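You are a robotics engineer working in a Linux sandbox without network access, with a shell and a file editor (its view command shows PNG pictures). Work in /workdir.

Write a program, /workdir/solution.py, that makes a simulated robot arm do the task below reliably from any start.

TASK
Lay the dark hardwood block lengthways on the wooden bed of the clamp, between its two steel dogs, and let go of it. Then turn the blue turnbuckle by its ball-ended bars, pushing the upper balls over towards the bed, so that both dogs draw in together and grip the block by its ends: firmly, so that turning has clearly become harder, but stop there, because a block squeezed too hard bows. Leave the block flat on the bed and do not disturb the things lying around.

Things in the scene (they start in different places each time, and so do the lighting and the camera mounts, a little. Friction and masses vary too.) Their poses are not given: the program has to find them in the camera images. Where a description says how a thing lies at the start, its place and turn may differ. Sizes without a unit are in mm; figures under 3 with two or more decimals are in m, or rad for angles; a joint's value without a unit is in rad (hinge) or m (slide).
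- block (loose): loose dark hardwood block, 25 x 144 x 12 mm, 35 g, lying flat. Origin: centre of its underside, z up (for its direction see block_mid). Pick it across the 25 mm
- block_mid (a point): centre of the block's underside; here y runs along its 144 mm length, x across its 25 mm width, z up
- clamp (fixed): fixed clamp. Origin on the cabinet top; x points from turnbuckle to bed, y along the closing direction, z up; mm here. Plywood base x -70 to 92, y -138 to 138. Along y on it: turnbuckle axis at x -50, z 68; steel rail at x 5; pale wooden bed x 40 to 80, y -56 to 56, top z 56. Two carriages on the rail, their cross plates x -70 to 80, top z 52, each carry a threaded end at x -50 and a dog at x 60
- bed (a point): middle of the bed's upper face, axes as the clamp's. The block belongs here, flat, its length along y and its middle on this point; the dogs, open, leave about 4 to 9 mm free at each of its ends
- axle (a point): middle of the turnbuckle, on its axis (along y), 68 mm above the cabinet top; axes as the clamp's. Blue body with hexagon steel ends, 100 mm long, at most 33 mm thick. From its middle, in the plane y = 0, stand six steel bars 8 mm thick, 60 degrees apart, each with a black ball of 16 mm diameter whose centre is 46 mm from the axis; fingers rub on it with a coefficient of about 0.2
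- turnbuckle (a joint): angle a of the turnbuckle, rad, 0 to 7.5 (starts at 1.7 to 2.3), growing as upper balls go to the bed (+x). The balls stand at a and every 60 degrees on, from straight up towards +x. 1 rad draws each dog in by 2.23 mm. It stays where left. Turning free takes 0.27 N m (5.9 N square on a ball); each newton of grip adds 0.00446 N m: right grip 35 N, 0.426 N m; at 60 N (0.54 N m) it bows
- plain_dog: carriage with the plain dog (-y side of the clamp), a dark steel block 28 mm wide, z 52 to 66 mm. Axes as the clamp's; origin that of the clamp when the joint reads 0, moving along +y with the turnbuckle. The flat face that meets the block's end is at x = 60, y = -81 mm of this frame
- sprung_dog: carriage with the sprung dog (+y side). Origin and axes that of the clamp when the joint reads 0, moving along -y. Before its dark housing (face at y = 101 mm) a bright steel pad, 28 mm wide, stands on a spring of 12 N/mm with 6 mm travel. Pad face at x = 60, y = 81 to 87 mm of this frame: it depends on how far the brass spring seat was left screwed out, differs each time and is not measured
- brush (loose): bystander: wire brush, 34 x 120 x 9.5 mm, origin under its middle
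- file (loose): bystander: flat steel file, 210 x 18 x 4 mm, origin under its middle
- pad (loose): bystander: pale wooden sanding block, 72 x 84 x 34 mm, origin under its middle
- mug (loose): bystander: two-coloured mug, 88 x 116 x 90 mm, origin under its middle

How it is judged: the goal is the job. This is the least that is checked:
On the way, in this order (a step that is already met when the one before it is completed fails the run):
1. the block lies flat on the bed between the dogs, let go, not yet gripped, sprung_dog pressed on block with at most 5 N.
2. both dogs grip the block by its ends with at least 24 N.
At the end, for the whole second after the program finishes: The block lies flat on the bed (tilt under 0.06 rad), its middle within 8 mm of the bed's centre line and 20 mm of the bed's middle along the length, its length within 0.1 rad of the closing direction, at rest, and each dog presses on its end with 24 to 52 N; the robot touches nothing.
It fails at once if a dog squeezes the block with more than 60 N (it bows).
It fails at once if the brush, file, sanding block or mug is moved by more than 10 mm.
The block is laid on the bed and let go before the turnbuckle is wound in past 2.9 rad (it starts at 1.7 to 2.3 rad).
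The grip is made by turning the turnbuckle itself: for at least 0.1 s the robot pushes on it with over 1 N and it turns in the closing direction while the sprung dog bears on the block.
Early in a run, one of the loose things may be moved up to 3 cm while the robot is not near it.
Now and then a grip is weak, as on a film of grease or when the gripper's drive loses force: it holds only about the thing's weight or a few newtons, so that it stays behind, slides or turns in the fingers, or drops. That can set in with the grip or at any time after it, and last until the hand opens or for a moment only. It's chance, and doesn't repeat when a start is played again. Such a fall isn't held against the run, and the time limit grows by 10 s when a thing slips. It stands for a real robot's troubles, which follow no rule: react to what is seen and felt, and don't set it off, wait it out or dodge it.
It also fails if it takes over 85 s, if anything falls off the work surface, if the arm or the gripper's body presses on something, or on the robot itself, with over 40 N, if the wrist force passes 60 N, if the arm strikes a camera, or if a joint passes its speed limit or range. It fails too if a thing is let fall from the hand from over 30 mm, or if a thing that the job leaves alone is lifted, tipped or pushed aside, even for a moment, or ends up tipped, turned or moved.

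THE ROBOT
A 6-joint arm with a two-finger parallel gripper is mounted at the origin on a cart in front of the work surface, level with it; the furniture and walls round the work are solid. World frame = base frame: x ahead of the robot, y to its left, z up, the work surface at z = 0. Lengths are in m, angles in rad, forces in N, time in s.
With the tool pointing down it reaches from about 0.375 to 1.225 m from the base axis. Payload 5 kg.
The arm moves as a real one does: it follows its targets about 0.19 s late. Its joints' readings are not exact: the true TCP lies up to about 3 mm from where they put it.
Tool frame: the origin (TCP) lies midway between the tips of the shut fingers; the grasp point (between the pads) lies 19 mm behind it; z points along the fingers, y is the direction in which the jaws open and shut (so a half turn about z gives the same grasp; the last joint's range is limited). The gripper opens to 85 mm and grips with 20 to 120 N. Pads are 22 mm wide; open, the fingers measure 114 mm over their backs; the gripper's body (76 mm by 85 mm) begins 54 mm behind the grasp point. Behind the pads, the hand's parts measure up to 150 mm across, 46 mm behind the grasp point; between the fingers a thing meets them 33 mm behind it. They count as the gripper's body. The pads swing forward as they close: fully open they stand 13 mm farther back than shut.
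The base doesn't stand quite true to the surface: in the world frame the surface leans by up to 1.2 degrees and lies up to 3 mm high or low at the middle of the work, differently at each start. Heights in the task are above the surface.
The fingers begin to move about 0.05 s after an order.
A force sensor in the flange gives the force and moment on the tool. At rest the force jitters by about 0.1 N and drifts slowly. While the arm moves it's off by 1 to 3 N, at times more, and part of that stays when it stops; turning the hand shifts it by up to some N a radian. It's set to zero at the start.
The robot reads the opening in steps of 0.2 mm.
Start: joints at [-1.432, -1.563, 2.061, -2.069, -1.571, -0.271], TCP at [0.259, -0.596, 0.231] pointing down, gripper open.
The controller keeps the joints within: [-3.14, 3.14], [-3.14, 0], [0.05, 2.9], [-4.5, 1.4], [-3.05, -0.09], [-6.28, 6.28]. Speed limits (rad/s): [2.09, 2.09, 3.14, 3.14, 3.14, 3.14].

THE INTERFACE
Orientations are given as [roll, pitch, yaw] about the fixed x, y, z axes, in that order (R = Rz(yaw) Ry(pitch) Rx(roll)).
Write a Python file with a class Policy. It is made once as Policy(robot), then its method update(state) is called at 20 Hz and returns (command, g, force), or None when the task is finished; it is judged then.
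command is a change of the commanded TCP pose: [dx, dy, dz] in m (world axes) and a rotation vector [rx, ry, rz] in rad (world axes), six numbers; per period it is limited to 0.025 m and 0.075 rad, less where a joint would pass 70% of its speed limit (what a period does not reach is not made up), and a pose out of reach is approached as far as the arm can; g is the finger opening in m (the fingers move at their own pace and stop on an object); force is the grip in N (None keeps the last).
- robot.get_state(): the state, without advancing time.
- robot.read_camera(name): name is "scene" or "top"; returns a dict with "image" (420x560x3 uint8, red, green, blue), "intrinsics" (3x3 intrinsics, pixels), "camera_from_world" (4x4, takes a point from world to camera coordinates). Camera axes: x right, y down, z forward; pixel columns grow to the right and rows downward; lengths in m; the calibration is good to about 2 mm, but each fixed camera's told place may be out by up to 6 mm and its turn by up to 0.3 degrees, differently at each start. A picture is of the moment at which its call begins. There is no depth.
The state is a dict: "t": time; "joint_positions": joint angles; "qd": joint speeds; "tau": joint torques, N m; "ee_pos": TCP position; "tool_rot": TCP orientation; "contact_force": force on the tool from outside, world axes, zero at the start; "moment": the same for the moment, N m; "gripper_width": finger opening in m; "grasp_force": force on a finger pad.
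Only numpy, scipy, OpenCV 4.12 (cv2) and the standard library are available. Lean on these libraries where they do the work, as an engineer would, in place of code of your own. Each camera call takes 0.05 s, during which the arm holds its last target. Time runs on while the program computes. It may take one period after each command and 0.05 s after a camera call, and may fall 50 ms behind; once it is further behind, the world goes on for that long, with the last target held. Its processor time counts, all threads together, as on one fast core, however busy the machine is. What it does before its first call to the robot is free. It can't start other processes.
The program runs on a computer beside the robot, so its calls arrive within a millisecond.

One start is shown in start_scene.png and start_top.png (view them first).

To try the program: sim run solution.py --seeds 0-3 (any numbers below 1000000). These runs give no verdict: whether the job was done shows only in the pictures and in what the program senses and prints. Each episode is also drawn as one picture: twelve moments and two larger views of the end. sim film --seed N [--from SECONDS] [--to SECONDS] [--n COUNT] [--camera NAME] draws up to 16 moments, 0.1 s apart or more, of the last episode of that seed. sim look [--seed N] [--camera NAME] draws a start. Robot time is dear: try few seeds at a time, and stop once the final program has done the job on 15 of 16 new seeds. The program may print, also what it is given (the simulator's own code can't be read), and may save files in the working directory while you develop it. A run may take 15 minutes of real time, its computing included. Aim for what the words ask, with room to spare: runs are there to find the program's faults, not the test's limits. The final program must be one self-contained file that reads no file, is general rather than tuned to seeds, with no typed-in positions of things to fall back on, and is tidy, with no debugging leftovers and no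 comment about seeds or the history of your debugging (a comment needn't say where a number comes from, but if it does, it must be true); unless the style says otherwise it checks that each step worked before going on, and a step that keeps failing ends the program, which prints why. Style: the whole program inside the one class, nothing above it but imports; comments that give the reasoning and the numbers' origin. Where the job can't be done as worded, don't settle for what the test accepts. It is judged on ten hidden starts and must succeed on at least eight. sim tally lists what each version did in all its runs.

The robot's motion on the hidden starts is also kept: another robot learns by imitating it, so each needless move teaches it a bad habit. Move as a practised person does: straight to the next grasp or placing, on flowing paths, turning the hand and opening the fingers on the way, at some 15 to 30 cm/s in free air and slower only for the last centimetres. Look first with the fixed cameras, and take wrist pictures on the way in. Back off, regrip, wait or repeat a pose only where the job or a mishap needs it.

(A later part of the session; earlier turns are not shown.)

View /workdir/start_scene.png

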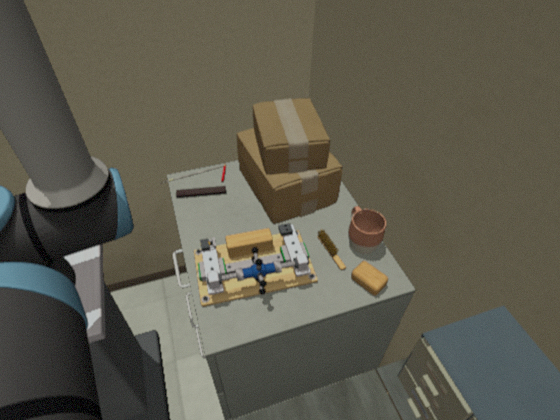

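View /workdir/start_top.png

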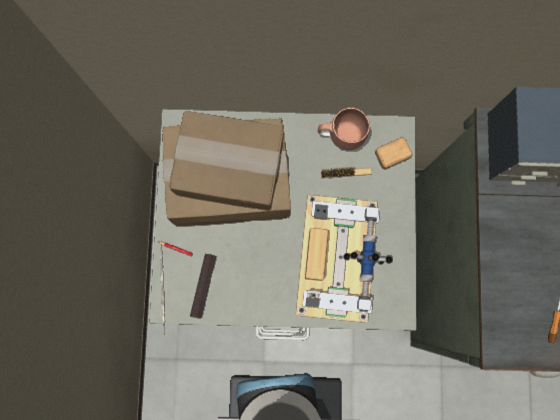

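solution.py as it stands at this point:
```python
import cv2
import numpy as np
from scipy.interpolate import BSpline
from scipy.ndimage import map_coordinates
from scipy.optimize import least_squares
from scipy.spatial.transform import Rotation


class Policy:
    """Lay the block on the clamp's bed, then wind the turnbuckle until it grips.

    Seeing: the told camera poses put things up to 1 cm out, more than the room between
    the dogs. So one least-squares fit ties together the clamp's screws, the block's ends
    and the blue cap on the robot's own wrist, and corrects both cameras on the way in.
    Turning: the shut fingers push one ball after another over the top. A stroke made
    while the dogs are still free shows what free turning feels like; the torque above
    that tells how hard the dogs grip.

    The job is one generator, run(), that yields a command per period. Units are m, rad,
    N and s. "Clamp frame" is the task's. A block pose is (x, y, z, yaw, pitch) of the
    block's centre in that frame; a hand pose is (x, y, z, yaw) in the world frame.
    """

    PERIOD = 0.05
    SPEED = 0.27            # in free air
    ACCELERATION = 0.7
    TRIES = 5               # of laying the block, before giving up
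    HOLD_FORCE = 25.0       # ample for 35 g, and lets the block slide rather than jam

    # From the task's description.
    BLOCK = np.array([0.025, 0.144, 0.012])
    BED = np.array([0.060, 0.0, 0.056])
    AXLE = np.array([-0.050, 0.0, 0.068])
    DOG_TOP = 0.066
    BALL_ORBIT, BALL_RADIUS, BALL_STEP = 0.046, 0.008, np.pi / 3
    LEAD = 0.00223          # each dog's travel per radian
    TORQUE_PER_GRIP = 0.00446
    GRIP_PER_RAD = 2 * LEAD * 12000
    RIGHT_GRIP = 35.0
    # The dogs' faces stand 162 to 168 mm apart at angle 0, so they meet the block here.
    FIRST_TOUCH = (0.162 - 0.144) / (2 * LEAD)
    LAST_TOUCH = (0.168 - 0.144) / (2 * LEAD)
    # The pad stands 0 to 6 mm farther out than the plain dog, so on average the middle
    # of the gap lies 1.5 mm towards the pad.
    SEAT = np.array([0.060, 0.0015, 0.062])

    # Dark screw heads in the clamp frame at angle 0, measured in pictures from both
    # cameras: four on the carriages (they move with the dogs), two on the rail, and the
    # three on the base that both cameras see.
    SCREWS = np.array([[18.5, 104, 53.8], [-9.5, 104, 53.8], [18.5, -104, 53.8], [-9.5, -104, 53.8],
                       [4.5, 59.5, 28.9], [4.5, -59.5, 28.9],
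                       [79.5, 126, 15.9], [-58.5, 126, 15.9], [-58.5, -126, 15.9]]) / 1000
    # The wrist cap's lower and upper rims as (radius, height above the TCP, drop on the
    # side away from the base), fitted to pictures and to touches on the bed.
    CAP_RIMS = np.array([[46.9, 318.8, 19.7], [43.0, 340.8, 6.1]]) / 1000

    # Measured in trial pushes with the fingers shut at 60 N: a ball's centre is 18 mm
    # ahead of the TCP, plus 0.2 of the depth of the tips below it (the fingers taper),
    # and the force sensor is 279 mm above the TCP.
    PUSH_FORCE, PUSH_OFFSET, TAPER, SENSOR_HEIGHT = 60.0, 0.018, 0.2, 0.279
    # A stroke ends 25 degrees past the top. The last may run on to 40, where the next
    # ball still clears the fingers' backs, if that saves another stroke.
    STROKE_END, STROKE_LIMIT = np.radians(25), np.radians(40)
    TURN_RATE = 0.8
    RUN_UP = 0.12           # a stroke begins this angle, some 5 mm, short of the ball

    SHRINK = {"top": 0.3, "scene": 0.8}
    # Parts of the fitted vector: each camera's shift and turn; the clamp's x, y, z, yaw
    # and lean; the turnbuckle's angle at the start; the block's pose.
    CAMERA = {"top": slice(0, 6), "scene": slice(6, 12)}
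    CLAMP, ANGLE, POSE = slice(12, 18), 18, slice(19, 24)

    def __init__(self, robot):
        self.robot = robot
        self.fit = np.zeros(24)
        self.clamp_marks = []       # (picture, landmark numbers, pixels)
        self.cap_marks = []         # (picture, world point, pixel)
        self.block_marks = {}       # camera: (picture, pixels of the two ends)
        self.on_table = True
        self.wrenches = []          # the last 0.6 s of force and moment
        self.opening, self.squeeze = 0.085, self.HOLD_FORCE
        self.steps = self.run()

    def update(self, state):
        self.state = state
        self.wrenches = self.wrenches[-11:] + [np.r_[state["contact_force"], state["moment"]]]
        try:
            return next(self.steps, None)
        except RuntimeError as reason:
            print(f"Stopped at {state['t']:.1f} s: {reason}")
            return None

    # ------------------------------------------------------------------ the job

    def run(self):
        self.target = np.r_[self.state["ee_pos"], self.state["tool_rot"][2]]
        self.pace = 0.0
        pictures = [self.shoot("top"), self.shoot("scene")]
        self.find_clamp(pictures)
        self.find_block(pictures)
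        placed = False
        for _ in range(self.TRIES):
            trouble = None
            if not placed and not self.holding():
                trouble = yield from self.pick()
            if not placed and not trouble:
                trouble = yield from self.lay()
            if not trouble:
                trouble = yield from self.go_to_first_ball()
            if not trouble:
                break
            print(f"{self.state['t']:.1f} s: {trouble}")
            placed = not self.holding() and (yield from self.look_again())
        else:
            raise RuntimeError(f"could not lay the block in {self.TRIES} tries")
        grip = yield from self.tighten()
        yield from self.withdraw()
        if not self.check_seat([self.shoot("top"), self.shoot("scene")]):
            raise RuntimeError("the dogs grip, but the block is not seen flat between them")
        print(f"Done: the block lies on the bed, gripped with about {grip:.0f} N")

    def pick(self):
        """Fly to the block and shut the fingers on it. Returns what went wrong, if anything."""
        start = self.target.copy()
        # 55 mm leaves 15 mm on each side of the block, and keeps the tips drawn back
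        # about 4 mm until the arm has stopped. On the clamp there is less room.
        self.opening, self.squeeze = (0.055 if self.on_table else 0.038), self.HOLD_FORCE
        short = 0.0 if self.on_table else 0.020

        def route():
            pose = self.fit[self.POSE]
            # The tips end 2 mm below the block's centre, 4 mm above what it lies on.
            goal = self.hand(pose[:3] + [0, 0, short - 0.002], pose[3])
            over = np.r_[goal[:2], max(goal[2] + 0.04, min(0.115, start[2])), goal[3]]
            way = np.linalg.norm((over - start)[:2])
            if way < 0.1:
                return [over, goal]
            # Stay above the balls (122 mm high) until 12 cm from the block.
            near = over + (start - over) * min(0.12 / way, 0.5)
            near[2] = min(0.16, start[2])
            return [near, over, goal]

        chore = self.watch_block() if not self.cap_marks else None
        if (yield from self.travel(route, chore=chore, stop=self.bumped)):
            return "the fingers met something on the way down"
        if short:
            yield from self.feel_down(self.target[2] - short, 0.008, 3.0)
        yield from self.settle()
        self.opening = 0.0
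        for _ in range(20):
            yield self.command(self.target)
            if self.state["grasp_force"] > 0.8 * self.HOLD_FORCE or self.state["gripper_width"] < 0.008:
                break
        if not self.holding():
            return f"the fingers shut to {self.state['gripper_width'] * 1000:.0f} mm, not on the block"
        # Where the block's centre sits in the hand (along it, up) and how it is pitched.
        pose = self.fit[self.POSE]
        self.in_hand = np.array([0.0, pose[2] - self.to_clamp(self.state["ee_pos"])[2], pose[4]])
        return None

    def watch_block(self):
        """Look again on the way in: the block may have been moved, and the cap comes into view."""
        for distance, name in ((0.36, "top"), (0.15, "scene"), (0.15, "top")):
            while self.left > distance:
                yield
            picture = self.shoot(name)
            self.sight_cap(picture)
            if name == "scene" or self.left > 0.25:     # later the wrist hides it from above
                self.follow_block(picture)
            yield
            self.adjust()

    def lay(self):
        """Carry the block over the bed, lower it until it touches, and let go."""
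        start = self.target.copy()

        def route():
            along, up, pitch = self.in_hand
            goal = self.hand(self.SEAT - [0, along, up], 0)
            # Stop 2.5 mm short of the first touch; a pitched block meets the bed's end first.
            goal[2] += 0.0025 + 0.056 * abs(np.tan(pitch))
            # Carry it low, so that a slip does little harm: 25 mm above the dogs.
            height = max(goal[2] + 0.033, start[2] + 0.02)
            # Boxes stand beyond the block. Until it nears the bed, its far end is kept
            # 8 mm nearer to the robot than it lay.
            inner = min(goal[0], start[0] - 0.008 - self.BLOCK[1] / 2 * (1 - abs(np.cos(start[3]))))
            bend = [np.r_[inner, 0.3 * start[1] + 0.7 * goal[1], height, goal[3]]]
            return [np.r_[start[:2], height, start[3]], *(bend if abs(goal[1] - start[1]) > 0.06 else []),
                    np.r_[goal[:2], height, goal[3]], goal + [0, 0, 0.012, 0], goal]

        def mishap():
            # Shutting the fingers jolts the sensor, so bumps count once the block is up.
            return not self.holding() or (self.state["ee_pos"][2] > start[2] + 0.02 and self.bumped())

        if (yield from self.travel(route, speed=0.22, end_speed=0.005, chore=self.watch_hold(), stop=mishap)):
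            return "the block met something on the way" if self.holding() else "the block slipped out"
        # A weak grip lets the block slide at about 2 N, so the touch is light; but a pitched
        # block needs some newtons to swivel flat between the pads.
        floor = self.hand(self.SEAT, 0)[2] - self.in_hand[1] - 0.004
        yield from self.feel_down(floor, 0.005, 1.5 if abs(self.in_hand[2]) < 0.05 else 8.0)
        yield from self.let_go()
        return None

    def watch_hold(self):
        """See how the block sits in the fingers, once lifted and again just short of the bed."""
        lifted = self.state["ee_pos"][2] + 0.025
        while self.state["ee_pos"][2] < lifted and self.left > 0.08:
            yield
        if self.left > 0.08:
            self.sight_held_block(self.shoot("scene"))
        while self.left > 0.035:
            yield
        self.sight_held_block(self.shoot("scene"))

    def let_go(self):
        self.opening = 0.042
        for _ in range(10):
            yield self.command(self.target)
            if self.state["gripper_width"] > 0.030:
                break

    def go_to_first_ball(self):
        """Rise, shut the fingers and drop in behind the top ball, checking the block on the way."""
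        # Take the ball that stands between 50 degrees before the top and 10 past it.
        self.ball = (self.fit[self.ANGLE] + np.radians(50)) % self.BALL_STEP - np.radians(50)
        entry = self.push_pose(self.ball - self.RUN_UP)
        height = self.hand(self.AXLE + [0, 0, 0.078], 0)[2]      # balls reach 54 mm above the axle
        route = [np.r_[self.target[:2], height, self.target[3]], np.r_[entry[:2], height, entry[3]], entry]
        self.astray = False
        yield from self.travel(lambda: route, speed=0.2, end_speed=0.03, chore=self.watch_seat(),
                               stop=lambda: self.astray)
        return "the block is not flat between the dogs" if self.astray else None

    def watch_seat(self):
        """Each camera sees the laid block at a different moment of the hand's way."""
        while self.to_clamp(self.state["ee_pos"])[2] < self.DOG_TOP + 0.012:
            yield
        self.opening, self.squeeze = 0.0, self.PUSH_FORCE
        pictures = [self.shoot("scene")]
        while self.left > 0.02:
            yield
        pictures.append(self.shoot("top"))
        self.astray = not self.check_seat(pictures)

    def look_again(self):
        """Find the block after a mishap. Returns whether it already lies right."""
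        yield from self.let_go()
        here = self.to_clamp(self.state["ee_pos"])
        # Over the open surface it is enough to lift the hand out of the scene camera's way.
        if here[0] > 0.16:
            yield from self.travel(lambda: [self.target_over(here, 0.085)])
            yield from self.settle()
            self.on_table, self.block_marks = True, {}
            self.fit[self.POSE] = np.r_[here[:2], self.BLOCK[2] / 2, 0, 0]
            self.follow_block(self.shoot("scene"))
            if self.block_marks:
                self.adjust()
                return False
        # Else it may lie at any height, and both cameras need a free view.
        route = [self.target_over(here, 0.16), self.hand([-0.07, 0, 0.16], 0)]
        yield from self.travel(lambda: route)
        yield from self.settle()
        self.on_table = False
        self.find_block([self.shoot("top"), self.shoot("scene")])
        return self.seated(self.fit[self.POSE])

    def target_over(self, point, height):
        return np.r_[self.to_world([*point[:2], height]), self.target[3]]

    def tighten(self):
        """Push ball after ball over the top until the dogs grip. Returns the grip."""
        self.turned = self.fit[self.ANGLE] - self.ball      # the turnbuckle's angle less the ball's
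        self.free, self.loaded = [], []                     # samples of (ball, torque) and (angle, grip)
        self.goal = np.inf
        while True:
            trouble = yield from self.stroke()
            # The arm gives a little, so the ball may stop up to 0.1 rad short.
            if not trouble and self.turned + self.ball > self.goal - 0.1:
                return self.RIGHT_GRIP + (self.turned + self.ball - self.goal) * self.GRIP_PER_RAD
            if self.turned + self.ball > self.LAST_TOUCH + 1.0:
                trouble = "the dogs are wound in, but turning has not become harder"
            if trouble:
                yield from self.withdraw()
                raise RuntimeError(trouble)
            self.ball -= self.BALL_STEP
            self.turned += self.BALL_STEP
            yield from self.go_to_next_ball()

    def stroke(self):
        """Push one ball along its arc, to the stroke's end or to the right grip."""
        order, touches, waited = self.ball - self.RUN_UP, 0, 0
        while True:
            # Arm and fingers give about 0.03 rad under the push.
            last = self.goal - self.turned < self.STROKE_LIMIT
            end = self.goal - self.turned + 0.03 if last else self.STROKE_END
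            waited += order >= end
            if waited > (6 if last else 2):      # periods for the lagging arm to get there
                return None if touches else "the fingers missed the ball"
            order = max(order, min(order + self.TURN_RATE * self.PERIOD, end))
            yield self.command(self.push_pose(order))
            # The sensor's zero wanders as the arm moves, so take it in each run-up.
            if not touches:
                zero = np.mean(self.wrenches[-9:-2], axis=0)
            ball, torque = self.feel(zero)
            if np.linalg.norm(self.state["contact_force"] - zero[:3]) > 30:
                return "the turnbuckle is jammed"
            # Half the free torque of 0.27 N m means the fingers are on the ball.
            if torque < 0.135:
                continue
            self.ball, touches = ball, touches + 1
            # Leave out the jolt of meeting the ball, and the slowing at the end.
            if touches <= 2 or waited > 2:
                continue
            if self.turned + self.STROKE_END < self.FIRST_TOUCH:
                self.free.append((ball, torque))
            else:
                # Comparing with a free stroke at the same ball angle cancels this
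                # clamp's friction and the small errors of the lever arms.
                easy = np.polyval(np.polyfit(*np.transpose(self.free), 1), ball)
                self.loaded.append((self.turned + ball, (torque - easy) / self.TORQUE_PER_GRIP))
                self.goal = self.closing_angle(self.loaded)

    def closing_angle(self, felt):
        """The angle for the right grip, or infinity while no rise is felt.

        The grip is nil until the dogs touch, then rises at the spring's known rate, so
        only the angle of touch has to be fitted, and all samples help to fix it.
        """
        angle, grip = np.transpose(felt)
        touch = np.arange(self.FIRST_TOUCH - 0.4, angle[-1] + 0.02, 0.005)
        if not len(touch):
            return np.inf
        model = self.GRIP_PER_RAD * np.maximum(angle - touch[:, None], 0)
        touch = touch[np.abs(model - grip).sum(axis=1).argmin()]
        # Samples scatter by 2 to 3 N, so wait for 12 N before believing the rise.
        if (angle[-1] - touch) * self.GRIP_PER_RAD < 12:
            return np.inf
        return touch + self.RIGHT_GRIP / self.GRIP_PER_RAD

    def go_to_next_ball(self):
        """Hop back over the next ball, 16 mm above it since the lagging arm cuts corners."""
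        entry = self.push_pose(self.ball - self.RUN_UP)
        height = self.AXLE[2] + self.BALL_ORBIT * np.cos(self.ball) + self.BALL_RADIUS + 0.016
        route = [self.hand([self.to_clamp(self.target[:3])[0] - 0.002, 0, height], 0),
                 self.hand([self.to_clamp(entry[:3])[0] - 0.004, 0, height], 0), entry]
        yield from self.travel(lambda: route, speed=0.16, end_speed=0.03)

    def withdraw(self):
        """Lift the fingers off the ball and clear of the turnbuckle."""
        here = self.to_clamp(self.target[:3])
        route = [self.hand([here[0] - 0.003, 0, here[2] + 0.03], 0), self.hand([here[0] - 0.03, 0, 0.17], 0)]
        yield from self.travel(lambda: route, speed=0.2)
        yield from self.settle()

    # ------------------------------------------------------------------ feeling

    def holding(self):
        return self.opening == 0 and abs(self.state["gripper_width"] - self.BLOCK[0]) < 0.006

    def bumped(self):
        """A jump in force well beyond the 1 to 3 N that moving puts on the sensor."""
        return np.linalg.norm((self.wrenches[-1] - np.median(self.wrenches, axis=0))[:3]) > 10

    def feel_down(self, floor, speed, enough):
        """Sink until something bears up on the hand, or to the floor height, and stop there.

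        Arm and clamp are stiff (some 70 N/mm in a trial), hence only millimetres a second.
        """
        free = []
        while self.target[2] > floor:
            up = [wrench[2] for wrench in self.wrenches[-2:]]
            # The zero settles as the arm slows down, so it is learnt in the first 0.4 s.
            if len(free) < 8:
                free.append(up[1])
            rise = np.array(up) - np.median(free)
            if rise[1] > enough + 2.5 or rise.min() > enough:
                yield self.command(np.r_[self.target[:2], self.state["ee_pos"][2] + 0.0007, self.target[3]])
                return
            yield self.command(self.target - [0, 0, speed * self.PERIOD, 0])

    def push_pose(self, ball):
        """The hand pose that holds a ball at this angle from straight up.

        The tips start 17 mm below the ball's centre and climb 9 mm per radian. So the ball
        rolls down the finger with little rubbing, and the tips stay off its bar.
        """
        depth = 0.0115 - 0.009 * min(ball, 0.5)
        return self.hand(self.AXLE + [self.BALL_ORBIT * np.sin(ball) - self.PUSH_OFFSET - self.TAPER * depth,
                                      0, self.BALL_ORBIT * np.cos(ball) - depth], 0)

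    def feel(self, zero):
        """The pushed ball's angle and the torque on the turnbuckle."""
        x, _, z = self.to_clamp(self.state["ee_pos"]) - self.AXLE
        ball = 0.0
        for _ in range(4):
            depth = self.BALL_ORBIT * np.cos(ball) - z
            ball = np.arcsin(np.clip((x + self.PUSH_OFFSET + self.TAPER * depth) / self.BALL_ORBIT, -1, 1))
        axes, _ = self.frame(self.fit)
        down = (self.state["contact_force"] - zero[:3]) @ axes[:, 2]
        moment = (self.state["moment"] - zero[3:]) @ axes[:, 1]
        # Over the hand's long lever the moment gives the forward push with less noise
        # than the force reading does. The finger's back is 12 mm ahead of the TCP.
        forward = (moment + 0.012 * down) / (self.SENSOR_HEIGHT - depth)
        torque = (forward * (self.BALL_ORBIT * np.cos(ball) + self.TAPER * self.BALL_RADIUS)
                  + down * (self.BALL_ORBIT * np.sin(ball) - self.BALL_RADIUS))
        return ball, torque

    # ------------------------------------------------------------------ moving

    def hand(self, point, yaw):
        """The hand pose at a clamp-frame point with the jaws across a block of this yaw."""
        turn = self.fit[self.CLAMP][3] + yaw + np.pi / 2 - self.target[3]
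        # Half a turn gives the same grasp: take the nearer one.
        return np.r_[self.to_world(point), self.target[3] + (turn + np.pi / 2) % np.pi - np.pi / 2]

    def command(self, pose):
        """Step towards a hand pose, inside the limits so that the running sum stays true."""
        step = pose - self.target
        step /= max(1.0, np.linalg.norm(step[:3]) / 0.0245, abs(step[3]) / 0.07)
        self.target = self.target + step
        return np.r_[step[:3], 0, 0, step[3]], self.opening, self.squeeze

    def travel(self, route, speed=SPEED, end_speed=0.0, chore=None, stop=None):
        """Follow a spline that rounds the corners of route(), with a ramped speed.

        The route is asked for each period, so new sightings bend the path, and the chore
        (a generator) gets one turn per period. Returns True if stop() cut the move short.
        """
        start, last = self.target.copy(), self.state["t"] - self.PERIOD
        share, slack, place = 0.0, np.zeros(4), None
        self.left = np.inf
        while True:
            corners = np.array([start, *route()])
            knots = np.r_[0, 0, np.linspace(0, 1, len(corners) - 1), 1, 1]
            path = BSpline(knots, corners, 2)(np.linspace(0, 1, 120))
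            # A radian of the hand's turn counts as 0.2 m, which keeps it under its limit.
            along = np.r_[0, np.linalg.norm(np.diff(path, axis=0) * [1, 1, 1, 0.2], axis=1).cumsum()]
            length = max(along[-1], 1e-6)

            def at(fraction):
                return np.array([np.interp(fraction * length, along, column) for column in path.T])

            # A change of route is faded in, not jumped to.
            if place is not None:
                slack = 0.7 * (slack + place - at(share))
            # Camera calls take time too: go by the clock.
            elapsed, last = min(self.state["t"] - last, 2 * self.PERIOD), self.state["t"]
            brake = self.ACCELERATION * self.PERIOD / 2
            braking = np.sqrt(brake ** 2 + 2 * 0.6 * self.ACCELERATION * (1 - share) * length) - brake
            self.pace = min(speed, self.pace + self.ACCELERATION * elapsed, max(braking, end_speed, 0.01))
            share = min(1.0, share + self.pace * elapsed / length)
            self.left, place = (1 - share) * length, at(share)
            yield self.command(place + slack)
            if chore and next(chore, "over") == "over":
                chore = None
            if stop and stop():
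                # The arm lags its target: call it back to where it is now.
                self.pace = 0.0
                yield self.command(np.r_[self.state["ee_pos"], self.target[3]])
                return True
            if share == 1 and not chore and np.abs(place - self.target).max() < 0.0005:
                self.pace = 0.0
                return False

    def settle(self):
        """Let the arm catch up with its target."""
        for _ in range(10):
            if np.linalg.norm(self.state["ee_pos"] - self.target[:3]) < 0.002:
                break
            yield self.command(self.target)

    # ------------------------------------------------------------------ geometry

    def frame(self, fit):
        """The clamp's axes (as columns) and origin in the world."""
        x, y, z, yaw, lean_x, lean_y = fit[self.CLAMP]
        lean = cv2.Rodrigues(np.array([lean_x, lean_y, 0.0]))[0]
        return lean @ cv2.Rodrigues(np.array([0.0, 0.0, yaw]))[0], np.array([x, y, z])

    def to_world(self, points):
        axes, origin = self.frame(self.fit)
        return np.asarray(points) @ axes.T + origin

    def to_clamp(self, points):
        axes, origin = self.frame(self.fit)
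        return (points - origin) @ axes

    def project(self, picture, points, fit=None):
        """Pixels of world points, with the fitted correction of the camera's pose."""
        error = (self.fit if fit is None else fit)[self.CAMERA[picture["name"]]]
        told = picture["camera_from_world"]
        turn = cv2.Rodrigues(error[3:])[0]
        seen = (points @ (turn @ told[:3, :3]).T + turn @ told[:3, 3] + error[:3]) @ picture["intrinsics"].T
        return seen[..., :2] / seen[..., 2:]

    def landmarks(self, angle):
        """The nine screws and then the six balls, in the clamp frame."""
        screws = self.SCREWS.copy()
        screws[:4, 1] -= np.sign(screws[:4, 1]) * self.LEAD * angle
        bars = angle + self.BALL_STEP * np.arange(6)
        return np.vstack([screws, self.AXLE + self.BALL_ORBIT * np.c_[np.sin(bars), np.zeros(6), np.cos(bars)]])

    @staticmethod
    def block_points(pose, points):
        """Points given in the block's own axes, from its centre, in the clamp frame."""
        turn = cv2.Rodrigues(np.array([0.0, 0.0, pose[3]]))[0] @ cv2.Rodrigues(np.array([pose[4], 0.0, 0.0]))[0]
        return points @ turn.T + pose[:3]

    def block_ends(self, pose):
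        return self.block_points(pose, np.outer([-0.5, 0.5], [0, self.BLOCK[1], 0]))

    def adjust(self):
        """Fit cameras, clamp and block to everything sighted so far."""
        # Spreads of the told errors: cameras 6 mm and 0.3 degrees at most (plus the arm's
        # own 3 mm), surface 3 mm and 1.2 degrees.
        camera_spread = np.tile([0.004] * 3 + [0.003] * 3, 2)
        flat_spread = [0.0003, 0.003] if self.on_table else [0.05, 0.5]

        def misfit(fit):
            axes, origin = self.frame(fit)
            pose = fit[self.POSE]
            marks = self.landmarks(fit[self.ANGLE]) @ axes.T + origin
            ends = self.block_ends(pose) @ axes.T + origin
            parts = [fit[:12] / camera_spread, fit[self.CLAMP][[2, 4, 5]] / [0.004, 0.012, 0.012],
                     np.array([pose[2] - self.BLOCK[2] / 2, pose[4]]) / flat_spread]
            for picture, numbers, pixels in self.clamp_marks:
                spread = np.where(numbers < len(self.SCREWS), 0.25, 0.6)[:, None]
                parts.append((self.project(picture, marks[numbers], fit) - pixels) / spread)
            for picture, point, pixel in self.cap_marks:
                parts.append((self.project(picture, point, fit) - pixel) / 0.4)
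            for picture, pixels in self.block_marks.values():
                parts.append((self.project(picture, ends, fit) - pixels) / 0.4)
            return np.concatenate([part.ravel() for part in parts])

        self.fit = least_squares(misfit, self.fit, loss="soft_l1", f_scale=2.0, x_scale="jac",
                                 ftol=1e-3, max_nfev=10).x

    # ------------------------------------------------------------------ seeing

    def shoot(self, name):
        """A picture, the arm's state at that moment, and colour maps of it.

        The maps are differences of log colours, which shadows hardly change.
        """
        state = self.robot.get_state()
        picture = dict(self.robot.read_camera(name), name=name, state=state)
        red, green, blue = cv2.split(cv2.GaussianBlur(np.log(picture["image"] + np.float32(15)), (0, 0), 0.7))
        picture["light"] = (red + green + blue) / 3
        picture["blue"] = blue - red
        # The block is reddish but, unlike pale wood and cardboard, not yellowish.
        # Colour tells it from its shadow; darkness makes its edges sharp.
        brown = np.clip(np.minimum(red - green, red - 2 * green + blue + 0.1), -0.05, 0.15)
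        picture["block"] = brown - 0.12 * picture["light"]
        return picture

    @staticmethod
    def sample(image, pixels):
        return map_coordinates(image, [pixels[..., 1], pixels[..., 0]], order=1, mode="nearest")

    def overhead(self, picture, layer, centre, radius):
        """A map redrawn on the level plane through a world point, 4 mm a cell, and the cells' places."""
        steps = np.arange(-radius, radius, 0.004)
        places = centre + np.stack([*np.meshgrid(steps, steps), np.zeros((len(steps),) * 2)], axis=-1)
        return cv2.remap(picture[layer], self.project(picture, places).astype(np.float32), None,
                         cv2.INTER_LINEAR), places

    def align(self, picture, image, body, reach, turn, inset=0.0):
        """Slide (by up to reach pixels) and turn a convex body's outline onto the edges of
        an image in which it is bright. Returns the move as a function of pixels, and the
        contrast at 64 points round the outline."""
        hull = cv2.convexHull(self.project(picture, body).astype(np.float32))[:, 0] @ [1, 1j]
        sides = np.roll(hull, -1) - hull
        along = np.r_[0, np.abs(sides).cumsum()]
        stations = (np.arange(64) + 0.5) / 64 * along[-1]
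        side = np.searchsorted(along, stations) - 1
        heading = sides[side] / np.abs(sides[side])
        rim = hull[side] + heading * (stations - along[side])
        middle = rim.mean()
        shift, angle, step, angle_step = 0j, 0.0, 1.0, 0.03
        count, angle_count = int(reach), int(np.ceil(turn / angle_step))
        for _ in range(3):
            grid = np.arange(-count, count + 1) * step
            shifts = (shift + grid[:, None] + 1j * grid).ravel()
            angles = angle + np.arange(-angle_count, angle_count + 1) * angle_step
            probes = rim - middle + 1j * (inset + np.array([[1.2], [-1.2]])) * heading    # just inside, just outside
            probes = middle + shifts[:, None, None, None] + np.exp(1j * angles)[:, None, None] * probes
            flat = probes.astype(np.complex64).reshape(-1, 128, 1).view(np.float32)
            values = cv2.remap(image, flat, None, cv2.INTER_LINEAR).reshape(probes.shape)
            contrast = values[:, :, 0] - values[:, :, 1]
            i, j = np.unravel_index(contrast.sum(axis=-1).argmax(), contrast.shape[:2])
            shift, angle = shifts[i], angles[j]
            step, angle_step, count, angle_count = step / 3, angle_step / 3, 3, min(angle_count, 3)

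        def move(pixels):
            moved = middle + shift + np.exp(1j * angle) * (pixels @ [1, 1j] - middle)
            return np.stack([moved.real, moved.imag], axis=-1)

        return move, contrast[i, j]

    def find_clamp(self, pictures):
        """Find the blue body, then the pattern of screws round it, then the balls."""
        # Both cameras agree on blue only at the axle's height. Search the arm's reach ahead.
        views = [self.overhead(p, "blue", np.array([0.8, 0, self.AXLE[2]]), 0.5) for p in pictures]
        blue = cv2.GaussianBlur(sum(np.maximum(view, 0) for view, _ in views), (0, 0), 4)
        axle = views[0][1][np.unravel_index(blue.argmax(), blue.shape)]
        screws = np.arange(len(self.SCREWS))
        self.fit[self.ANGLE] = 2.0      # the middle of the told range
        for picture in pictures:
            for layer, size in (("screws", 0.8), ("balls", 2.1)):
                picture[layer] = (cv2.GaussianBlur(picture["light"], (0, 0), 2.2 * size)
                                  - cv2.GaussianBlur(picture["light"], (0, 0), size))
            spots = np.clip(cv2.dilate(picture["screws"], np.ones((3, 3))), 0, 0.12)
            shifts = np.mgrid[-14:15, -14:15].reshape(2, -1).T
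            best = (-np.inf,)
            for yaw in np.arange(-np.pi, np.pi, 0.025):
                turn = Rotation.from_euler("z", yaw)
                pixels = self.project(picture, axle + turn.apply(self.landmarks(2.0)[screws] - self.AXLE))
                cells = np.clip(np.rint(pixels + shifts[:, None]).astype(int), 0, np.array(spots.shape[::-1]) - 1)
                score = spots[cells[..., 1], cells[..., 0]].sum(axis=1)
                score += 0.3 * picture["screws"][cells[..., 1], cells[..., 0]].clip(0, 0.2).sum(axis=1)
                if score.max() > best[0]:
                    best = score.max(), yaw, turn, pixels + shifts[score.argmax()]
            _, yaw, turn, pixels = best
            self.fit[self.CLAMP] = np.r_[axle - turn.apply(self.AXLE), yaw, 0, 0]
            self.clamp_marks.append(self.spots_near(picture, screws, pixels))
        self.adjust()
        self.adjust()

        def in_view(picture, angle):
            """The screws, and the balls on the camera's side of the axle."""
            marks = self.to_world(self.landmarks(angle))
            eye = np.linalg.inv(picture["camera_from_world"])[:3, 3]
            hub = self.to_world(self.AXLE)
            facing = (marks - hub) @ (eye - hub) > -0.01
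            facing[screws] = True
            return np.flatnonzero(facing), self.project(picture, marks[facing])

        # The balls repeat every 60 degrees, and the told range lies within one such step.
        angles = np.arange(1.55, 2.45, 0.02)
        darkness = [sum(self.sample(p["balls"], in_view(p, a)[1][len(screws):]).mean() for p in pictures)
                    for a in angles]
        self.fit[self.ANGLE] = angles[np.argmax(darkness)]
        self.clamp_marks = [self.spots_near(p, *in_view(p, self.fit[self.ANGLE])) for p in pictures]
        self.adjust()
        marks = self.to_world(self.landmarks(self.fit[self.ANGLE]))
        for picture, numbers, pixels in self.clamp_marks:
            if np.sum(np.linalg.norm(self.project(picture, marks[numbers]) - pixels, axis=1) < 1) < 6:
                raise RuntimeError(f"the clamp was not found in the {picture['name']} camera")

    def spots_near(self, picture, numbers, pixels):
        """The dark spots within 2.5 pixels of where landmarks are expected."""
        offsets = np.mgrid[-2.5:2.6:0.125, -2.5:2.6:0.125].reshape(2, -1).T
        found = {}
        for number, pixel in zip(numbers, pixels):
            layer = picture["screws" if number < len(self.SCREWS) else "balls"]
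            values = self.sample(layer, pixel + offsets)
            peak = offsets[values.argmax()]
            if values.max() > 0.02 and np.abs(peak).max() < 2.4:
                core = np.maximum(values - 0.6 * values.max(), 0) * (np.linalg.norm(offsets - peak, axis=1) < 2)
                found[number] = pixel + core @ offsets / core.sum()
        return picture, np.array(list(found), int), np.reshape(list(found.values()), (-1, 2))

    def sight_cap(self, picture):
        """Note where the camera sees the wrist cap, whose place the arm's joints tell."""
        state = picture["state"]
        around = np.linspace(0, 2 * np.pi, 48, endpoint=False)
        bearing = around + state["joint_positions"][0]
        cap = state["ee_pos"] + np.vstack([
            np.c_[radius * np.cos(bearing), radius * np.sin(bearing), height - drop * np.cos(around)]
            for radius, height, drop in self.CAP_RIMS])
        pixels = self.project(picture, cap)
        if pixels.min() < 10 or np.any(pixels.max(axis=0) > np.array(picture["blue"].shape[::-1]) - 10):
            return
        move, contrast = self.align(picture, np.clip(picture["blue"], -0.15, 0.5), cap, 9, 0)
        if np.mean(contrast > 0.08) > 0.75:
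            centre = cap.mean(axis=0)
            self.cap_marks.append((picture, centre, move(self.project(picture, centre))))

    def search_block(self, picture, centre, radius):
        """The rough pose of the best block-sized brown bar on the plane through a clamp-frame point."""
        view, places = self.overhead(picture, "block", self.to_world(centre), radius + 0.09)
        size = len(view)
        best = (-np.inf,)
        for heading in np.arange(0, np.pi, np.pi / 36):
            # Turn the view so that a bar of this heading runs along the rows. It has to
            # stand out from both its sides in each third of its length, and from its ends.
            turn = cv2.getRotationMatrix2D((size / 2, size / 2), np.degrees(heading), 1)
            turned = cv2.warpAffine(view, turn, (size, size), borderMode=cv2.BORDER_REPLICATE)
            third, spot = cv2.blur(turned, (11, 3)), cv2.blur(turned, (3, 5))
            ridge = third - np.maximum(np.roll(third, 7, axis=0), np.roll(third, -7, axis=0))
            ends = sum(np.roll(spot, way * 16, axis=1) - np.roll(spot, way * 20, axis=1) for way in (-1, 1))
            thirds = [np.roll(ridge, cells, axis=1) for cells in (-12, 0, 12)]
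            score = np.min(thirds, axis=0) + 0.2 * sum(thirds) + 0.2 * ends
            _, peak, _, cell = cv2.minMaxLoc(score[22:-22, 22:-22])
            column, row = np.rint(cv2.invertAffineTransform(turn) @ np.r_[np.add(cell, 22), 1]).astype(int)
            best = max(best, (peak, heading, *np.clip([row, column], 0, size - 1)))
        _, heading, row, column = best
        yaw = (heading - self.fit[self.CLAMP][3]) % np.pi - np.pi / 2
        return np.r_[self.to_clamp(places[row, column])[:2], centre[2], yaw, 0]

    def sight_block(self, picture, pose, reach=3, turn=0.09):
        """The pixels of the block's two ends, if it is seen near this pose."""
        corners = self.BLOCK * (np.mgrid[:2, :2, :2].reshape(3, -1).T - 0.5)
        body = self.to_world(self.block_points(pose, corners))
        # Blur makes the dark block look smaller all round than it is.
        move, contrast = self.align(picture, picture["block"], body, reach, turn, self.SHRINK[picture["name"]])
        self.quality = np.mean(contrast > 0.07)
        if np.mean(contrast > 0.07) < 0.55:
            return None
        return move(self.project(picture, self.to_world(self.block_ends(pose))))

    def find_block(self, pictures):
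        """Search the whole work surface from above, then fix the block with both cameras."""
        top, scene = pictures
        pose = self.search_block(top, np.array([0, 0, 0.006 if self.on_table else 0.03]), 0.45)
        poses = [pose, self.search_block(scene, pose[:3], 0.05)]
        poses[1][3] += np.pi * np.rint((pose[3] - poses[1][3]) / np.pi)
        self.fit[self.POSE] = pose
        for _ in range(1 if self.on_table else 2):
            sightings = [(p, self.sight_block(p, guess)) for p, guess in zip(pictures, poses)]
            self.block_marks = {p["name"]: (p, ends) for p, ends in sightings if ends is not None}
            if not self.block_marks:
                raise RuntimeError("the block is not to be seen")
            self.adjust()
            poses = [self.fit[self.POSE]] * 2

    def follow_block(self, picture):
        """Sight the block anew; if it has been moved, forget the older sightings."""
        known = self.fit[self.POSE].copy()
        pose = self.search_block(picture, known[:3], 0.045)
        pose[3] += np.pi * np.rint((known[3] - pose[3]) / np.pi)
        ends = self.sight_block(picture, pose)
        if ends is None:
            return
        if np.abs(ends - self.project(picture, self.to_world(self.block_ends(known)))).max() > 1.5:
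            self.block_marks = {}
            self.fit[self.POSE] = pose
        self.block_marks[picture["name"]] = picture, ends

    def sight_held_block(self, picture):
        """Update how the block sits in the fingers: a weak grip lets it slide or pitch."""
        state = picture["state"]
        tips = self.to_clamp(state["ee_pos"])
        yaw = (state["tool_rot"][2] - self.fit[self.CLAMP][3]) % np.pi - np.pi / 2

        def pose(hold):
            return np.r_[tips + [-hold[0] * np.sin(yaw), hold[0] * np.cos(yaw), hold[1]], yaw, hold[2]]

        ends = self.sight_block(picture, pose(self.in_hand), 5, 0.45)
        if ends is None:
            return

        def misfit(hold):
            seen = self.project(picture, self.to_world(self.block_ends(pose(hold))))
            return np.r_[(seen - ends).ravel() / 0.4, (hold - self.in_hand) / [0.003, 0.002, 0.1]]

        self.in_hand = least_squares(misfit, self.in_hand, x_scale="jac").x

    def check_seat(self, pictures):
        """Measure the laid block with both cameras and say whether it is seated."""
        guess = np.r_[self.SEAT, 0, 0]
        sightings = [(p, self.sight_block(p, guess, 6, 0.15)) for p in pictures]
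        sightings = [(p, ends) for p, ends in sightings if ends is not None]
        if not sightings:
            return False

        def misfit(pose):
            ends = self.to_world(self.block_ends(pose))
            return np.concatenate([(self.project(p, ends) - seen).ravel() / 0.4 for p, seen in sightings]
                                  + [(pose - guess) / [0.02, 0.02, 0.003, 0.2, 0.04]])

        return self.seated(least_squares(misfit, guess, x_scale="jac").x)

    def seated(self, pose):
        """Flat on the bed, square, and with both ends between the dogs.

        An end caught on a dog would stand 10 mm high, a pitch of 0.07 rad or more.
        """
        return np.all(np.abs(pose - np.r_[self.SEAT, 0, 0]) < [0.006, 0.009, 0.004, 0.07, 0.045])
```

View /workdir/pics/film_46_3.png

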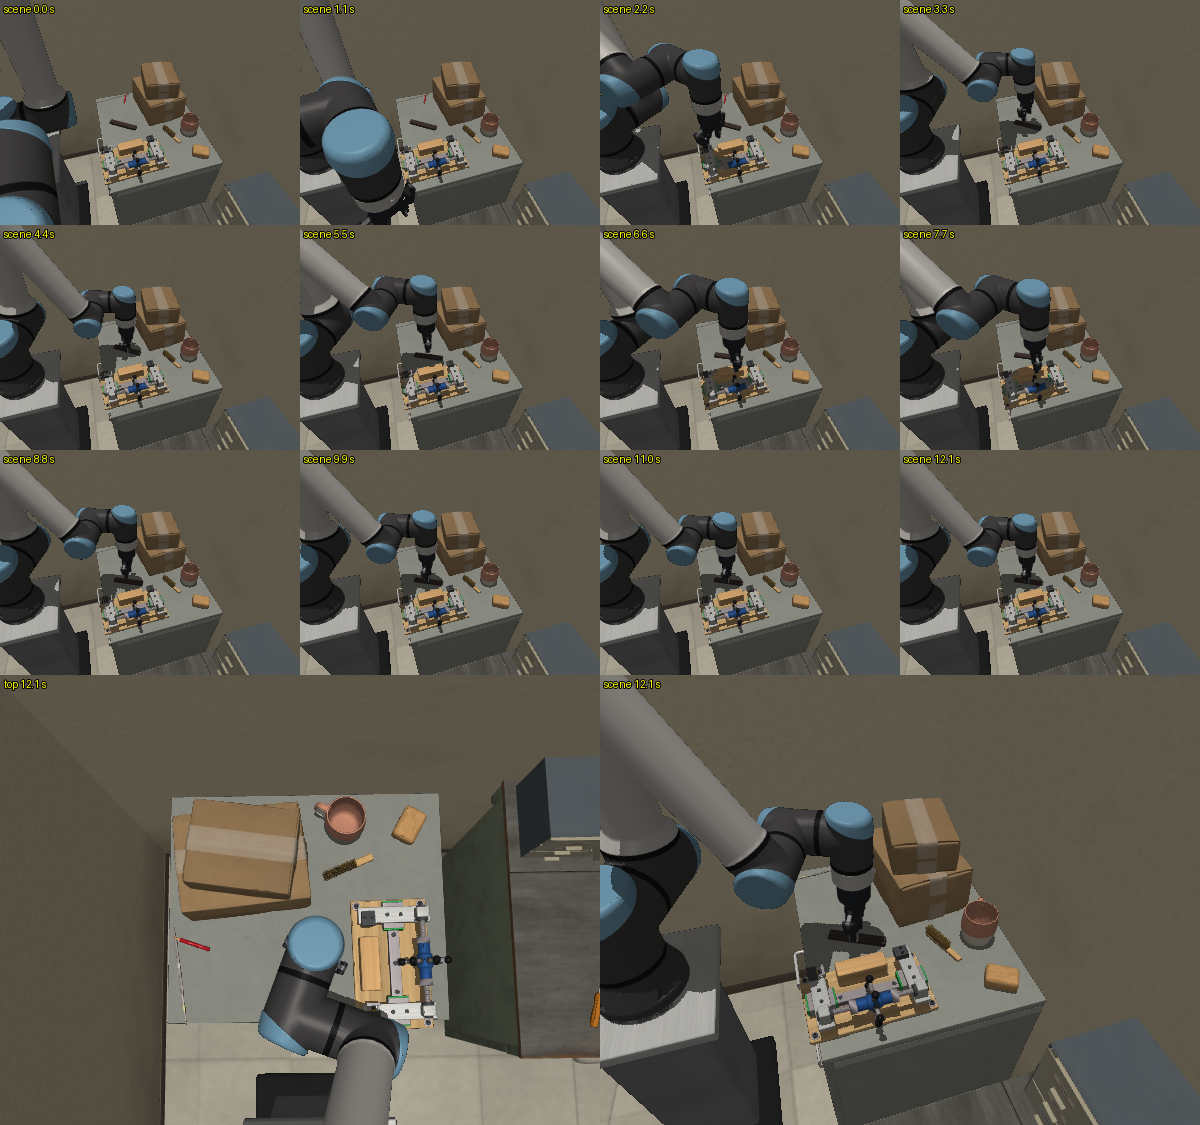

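```bash
cd /workdir; cat > ed.py <<'E'
class Ed:
    def __init__(s,f): s.f=f;s.s=open(f).read()
    def between(s,a,b,new):
        i=s.s.index(a);j=s.s.index(b,i);s.s=s.s[:i]+new+s.s[j:]
    def rep(s,a,b):
        assert a in s.s,a
        s.s=s.s.replace(a,b)
    def save(s): open(s.f,'w').write(s.s)
E
python3 - <<'E'
from ed import Ed
e=Ed('solution.py')
e.between("    def pick(self):","    def watch_block",'''    def pick(self):
        """Fly to the block and shut the fingers on it. Returns what went wrong, if anything."""
        x, _, z = self.fit[self.POSE][:3]
        if z < 0.045 and x < 0.090:
            raise RuntimeError("the block has fallen into the clamp, out of the fingers' reach")
        # A finger needs 33 mm from the block's centre line, and the base ends at x = 92 mm.
        if z < 0.045 and x < 0.125:
            yield from self.drag(self.fit[self.POSE][:3] + [0, 0, self.BLOCK[2] / 2])
            return "the block lay against the clamp"
        # 55 mm leaves 15 mm on each side of the block, and keeps the tips drawn back
        # about 4 mm until the arm has stopped. On or near the clamp there is less room,
        # so there the fingers open less and feel their way down the last 12 mm.
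        self.opening, short = (0.055, 0.0) if x > 0.140 else (0.038, 0.012)
        self.squeeze = self.HOLD_FORCE
        start = self.target.copy()

        def route():
            pose = self.fit[self.POSE]
            # The tips end 2 mm below the block's centre, 4 mm above what it lies on.
            return self.way_down(start, self.hand(pose[:3] + [0, 0, short - 0.002], pose[3]))

        chore = None if self.cap_marks else self.watch_block()
        if (yield from self.travel(route, chore=chore, stop=self.bumped)):
            return "the fingers met something on the way down"
        yield from self.feel_down(self.target[2] - short, 0.008, 3.0)
        yield from self.settle()
        self.opening = 0.0
        for _ in range(20):
            yield self.command(self.target)
            if self.state["grasp_force"] > 0.8 * self.HOLD_FORCE or self.state["gripper_width"] < 0.008:
                break
        tips, width = self.to_clamp(self.state["ee_pos"]), self.state["gripper_width"]
        if self.on_table and abs(width - self.BLOCK[2]) < 0.003:
            yield from self.let_go()
            yield from self.drag(np.r_[tips[:2], self.BLOCK[0]])
            return "the block lay on its side"
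        if not self.holding():
            return f"the fingers shut to {width * 1000:.0f} mm, not on the block"
        # Where the block's centre sits in the hand (along it, up) and how it is pitched.
        self.in_hand = np.array([0.0, self.fit[self.POSE][2] - tips[2], self.fit[self.POSE][4]])
        return None

    @staticmethod
    def way_down(start, goal):
        """The corners of a path that comes down on the goal from above."""
        over = np.r_[goal[:2], max(goal[2] + 0.04, min(0.115, start[2])), goal[3]]
        way = np.linalg.norm((over - start)[:2])
        if way < 0.1:
            return [over, goal]
        # Stay above the balls (122 mm high) until 12 cm from the goal.
        near = over + (start - over) * min(0.12 / way, 0.5)
        near[2] = max(over[2], min(0.16, start[2]))
        return [near, over, goal]

    def drag(self, top):
        """Press on the top of a fallen block and draw it 35 mm away from the clamp.

        That frees it from the base, and tips it flat if it lies on its side.
        """
        yaw = self.fit[self.POSE][3]
        above = self.hand(top + [0, 0, 0.010], yaw)
        if self.target[2] < above[2]:
            yield from self.travel(lambda: [above])
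            yield from self.settle()
        self.opening, self.squeeze = 0.0, self.PUSH_FORCE
        route = self.way_down(self.target, above) if self.target[2] > above[2] + 0.01 else [above]
        yield from self.travel(lambda: route, stop=self.bumped)
        yield from self.feel_down(above[2] - 0.016, 0.005, 3.0)
        # The arm gives about 1 mm for 10 N, so this presses with some 5 N.
        away = self.target + self.hand(top + [0.035, 0, 0.009], yaw) - above
        self.target, pressed = self.target, self.target - [0, 0, 0.001, 0]
        yield self.command(pressed)
        yield from self.travel(lambda: [away], speed=0.04)
        yield from self.settle()

'''.replace("        self.target, pressed = self.target, self.target - [0, 0, 0.001, 0]\n        yield self.command(pressed)\n","        yield self.command(self.target - [0, 0, 0.001, 0])\n"))
e.rep('''            return not self.holding() or (self.state["ee_pos"][2] > start[2] + 0.02 and self.bumped())

        if (yield from self.travel(route, speed=0.22, end_speed=0.005, chore=self.watch_hold(), stop=mishap)):
''','''            if self.holding():
                return self.state["ee_pos"][2] > start[2] + 0.02 and self.bumped()
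            # Open at once, lest the empty fingers come down on the fallen block.
            self.opening = 0.042
            return True

        if (yield from self.travel(route, speed=0.22, end_speed=0.005, gentle=True,
                                   chore=self.watch_hold(), stop=mishap)):
''')
e.rep("            # Shutting the fingers jolts the sensor, so bumps count once the block is up.\n            if self.holding():\n","            if self.holding():\n                # Shutting the fingers jolts the sensor, so bumps count once the block is up.\n")
e.rep("feel_down(floor, 0.005, 1.5","feel_down(floor, 0.004, 1.5")
e.rep("goal[2] += 0.0025 +","goal[2] += 0.002 +");e.rep("Stop 2.5 mm short","Stop 2 mm short")
e.between("    def look_again","    def tighten",'''    def look_again(self):
        """Find the block after a mishap. Returns whether it already lies right."""
        here = self.to_clamp(self.target[:3])
        self.opening = 0.042

        def over(height):
            return np.r_[self.to_world([*here[:2], max(height, here[2])]), self.target[3]]

        # The scene camera sees under the lifted hand. That is enough if the block lies
        # well clear of the clamp, since its height is then known.
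        yield from self.travel(lambda: [over(0.06 if here[0] > 0.16 else 0.15)])
        yield from self.settle()
        scene = self.shoot("scene")
        self.on_table, self.block_marks = True, {}
        self.fit[self.POSE] = np.r_[here[:2], self.BLOCK[2] / 2, 0, 0]
        self.follow_block(scene, 0.10)
        if not self.block_marks or self.block_ends(self.fit[self.POSE])[:, 0].min() < 0.15:
            # It may lie at any height: uncover it for the top camera too.
            route = [over(0.16), self.hand([-0.07, 0, 0.16], 0)]
            yield from self.travel(lambda: route)
            yield from self.settle()
            self.on_table = False
            self.find_block([self.shoot("top"), scene])
            self.on_table = self.block_ends(self.fit[self.POSE])[:, 0].min() > 0.11
        self.adjust()
        return self.seated(self.fit[self.POSE])

''')
e.rep("def follow_block(self, picture):","def follow_block(self, picture, radius):");e.rep("known[:3], 0.045)","known[:3], radius)");e.rep("self.follow_block(picture)","self.follow_block(picture, 0.045)")
e.rep("end_speed=0.0, chore","end_speed=0.0, gentle=False, chore")
e.rep('''(a generator) gets one turn per period. Returns True if stop() cut the move short.
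''','''(a generator) gets one turn per period. A gentle move slows early, so that it can
        still be halted close to its end. Returns True if stop() cut the move short.
''')
e.rep('''            knots = np.r_[0, 0, np.linspace(0, 1, len(corners) - 1), 1, 1]
            path = BSpline(knots, corners, 2)(np.linspace(0, 1, 120))
''','''            degree = min(2, len(corners) - 1)
            knots = np.pad(np.linspace(0, 1, len(corners) - degree + 1), degree, mode="edge")
            path = BSpline(knots, corners, degree)(np.linspace(0, 1, 120))
''')
e.rep('''            self.pace = min(speed,''','''            if gentle:
                braking = min(braking, 0.008 + 3.5 * (1 - share) * length)
            self.pace = min(speed,''')
e.between("                # The arm lags its target: call","                return True\n            if share","                yield from self.halt()\n")
e.rep('''    def settle(self):''','''    def halt(self):
        """Call the lagging arm back to 15 mm above where it is, which brakes a descent soonest."""
        pose = np.r_[self.state["ee_pos"] + [0, 0, 0.015], self.target[3]]
        while np.abs(pose - self.target).max() > 1e-4:
            yield self.command(pose)

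    def settle(self):''')
e.rep("abs(self.state[\"gripper_width\"] - self.BLOCK[0]) < 0.006","abs(self.state[\"gripper_width\"] - self.BLOCK[0]) < 0.004")
e.rep("        self.pace = 0.0\n        pictures","        pictures")
e.rep("        share, slack, place = 0.0, np.zeros(4), None","        share, pace, slack, place = 0.0, 0.0, np.zeros(4), None")
e.rep("                self.pace = 0.0\n","");e.rep("self.pace","pace")
e.save()
e=Ed('droptail.py');e.rep("s.n<4","s.n<2");e.rep(".031",".028");e.save()
E
cat solution.py devtail.py > dev.py; cat dev.py droptail.py > drop.py; sim run drop.py --seeds 2-5 | grep -v drawn;  sim run drop.py --seeds 9-12 | grep -v drawn
```

```text
seed 2: ran (16.82 s, 0.23 s of it while the program computed)
  peaks (forces smoothed over 0.04 s; joint_speed as a share of its limit): {'wrist_N': 21.58, 'joint_speed': 0.43}
  printed:
    0.00 block [303.33  88.53   6.05] [0.67 0.  ] a 2.02
    0.00 drop at 0.072
    4.62 picked [315.2   75.19   6.05] [ 0.67 -0.  ] 3 ['top', 'scene'] [-7.44 -0.07 14.82]
    5.07 held None 0.75 [ 0.05  2.88 -0.13]
    6.42 held None 0.91 [ 0.67  4.25 -5.09]
    6.87 laid
    6.9 s: the block slipped out
    8.92 seated False [ 4.85  0.83  1.   96.59 23.48]
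    8.92 block [64.85  2.33 63.  ] [0.1  0.02] a 2.01
    11.97 picked [64.85  2.33 63.  ] [0.1  0.02] 3 ['top', 'scene'] [-8.07  4.07 18.16]
    12.32 held None 0.84 [ 0.34  1.4  13.71]
    13.88 let go [-0.03 -0.37 -0.98] [-8.9   4.44 18.12] 27
    13.97 laid
    15.18 seated True [ 0.62 -0.28  0.79 -3.82  4.99]
    Stopped at 15.4 s: test over
    logs/r4839542.pkl
seed 3: ran (16.29 s, 0.24 s of it while the program computed)
  peaks (forces smoothed over 0.04 s; joint_speed as a share of its limit): {'wrist_N': 22.1, 'joint_speed': 0.36}
  printed:
    0.00 block [229.15  -1.83   6.03] [-0.64  0.  ] a 1.74
    0.00 drop at 0.2
    4.17 picked [220.47 -22.41   6.02] [-0.64  0.  ] 3 ['top', 'scene'] [-6.86  2.03 14.21]
    4.62 held None 0.8 [ 1.19 -0.07  5.09]
    5.28 laid
    5.3 s: the block slipped out
    7.53 seated False [ 114.34  -17.95  -55.96 -436.53   -0.1 ]
    7.53 block [174.34 -16.45   6.04] [-0.44 -0.  ] a 1.74
    9.89 picked [174.34 -16.45   6.04] [-0.44 -0.  ] 3 ['top', 'scene'] [-6.15  2.27 14.22]
    10.34 held None 0.83 [0.87 0.15 4.92]
    11.04 held None 0.84 [ 0.66 -0.52  9.84]
    13.24 let go [-0.02 -0.6  -2.08] [-10.47   5.73  20.87] 27
    13.34 laid
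    14.59 seated True [-1.89  0.97 -0.14 -5.45 13.67]
    Stopped at 14.9 s: test over
    logs/r4714489.pkl
seed 4: ran (16.13 s, 0.23 s of it while the program computed)
  peaks (forces smoothed over 0.04 s; joint_speed as a share of its limit): {'wrist_N': 22.14, 'joint_speed': 0.36}
  printed:
    0.00 block [228.74  53.65   6.01] [ 0.05 -0.  ] a 2.19
    0.00 drop at 0.08
    4.33 picked [219.32  37.38   6.  ] [ 0.05 -0.  ] 3 ['scene'] [-6.22  0.18 12.93]
    4.78 held None 0.8 [-0.11  0.81  4.68]
    5.58 held None 0.88 [-1.44  0.68 19.08]
    5.97 laid
    6.0 s: the block slipped out
    7.97 seated False [ 6.41  1.79 -0.58 16.16 -4.73]
    7.97 block [66.41  3.29 61.42] [ 0.02 -0.  ] a 2.19
    10.98 picked [66.41  3.29 61.42] [ 0.02 -0.  ] 3 ['top', 'scene'] [-6.07  2.91 14.4 ]
    11.33 held None 0.77 [-0.17  0.94  5.17]
    13.23 let go [-0.04  0.14 -2.57] [-11.99   4.84  22.2 ] 28
    13.33 laid
    14.48 seated True [-1.22 -0.   -0.22 -5.65 -5.63]
    Stopped at 14.7 s: test over
    logs/r5047473.pkl
seed 5: ran (22.9 s, 0.3 s of it while the program computed)
  peaks (forces smoothed over 0.04 s; joint_speed as a share of its limit): {'wrist_N': 22.6, 'joint_speed': 0.34}
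  printed:
    0.00 block [207.53  89.94   6.04] [ 0.4 -0. ] a 1.71
    0.00 drop at 0.08
    4.38 picked [207.5   90.01   6.03] [ 0.4 -0. ] 3 ['top', 'scene'] [-7.68  1.32 15.6 ]
    4.83 held None 0.84 [-0.21  1.45  8.33]
    5.78 held None 0.86 [0.01 1.82 3.42]
    6.18 laid
    6.2 s: the block slipped out
    8.18 seated False [ 2.7  10.47  6.17  4.45 75.11]
    8.18 block [62.7  11.97 68.17] [0.   0.08] a 1.71
    11.19 picked [62.7  11.97 68.17] [0.   0.08] 3 ['top', 'scene'] [-5.09  1.28 10.7 ]
    11.54 held None 0.92 [  0.73 -11.27  79.7 ]
    11.69 laid
    11.7 s: the block slipped out
    13.64 seated False [ 1.48 10.18  6.13 -4.83 79.36]
    13.64 block [61.48 11.68 68.13] [-0.    0.08] a 1.71
    16.65 picked [61.48 11.68 68.13] [-0.    0.08] 3 ['top', 'scene'] [-4.97  1.71  9.97]
    17.00 held None 0.89 [ 0.14  0.52 88.9 ]
    19.80 let go [-0.1  -0.19 -1.01] [-7.61  3.19 17.03] 29
    19.95 laid
    21.20 seated True [-0.84 -0.42  1.25 -7.65  5.92]
    Stopped at 21.5 s: test over
    logs/r5175150.pkl
4 run
seed 9: ran (18.0 s, 0.25 s of it while the program computed)
  peaks (forces smoothed over 0.04 s; joint_speed as a share of its limit): {'wrist_N': 27.95, 'joint_speed': 0.39}
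  printed:
    0.00 block [305.46  58.89   6.03] [-0.02  0.  ] a 2.13
    0.00 drop at 0.08
    4.59 picked [311.61  39.32   6.03] [-0.01  0.  ] 3 ['top', 'scene'] [-5.85 -0.56 13.01]
    5.04 held None 0.89 [0.11 1.21 0.24]
    6.19 held None 0.92 [0.53 1.99 0.36]
    6.64 laid
    6.6 s: the block slipped out
    8.64 seated False [ 5.75  4.24  4.04 14.04 73.07]
    8.64 block [65.75  5.74 66.04] [0.01 0.07] a 2.12
    11.65 picked [65.75  5.74 66.04] [0.01 0.07] 3 ['top', 'scene'] [-5.1   1.44 10.05]
    12.00 held None 0.83 [ 0.08  1.12 81.99]
    15.05 let go [-0.14 -0.19 -2.87] [-11.62   4.52  22.13] 31
    15.15 laid
    16.30 seated True [-0.49 -0.01 -0.21 -8.74 -4.5 ]
    Stopped at 16.6 s: test over
    logs/r5239660.pkl
seed 10: ran (17.17 s, 0.22 s of it while the program computed)
  peaks (forces smoothed over 0.04 s; joint_speed as a share of its limit): {'wrist_N': 19.99, 'joint_speed': 0.34}
  printed:
    0.00 block [257.32  77.91   6.03] [-0.16  0.  ] a 1.91
    0.00 drop at 0.09
    4.31 picked [257.22  78.06   6.  ] [-0.15 -0.  ] 3 ['top', 'scene'] [-6.1   1.19  8.64]
    4.76 held None 0.7 [0.32 3.5  4.27]
    5.76 held None 0.72 [ 1.21  4.08 14.12]
    6.16 laid
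    6.2 s: the block slipped out
    8.16 seated False [  8.38  10.95   5.36 -22.59  71.58]
    8.16 block [68.38 12.45 67.36] [-0.02  0.07] a 1.9
    11.17 picked [68.38 12.45 67.36] [-0.02  0.07] 3 ['top', 'scene'] [-2.74  1.18  7.96]
    11.52 held None 0.8 [ 0.88  2.58 95.22]
    14.12 let go [-0.19 -1.12 -1.72] [-6.79  2.34 16.18] 30
    14.27 laid
    15.47 seated True [  0.65  -0.33   1.31 -10.85   6.37]
    Stopped at 15.8 s: test over
    logs/r5129576.pkl
seed 11: stopped at 4.05 s: the force at the wrist passed 60 N (4.05 s, 0.17 s of it while the program computed)
  peaks (forces smoothed over 0.04 s; joint_speed as a share of its limit): {'wrist_N': 60.18, 'joint_speed': 0.32}
  printed:
    0.00 block [202.3   38.27   6.03] [0.46 0.  ] a 1.78
    0.00 drop at 0.08
seed 12: ran (15.69 s, 0.24 s of it while the program computed)
  peaks (forces smoothed over 0.04 s; joint_speed as a share of its limit): {'wrist_N': 23.52, 'joint_speed': 0.32}
  printed:
    0.00 block [216.93  31.46   6.03] [0.43 0.  ] a 1.9
    0.00 drop at 0.13
    4.53 picked [224.6   45.84   6.  ] [ 0.43 -0.  ] 3 ['top', 'scene'] [-8.33  0.07 14.04]
    4.97 held None 0.8 [-0.18  1.1   8.17]
    5.88 held None 0.11 [-0.18  1.1   8.17]
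    6.08 laid
    6.1 s: the block slipped out
    8.03 seated False [ 87.91  36.71 -55.98 159.1    0.12]
    8.03 block [147.91  38.21   6.02] [0.16 0.  ] a 1.9
    10.29 picked [147.91  38.21   6.02] [0.16 0.  ] 3 ['top', 'scene'] [-8.36  1.69 14.45]
    10.74 held None 0.89 [0.57 1.71 4.96]
    11.29 held None 0.94 [1.09 1.8  0.16]
    12.69 let go [-0.02 -1.09 -1.71] [-12.68   4.38  22.69] 27
    12.79 laid
    13.99 seated True [ 0.1  -0.42  0.3   3.21  3.23]
    Stopped at 14.3 s: test over
    logs/r4838429.pkl
4 run
```

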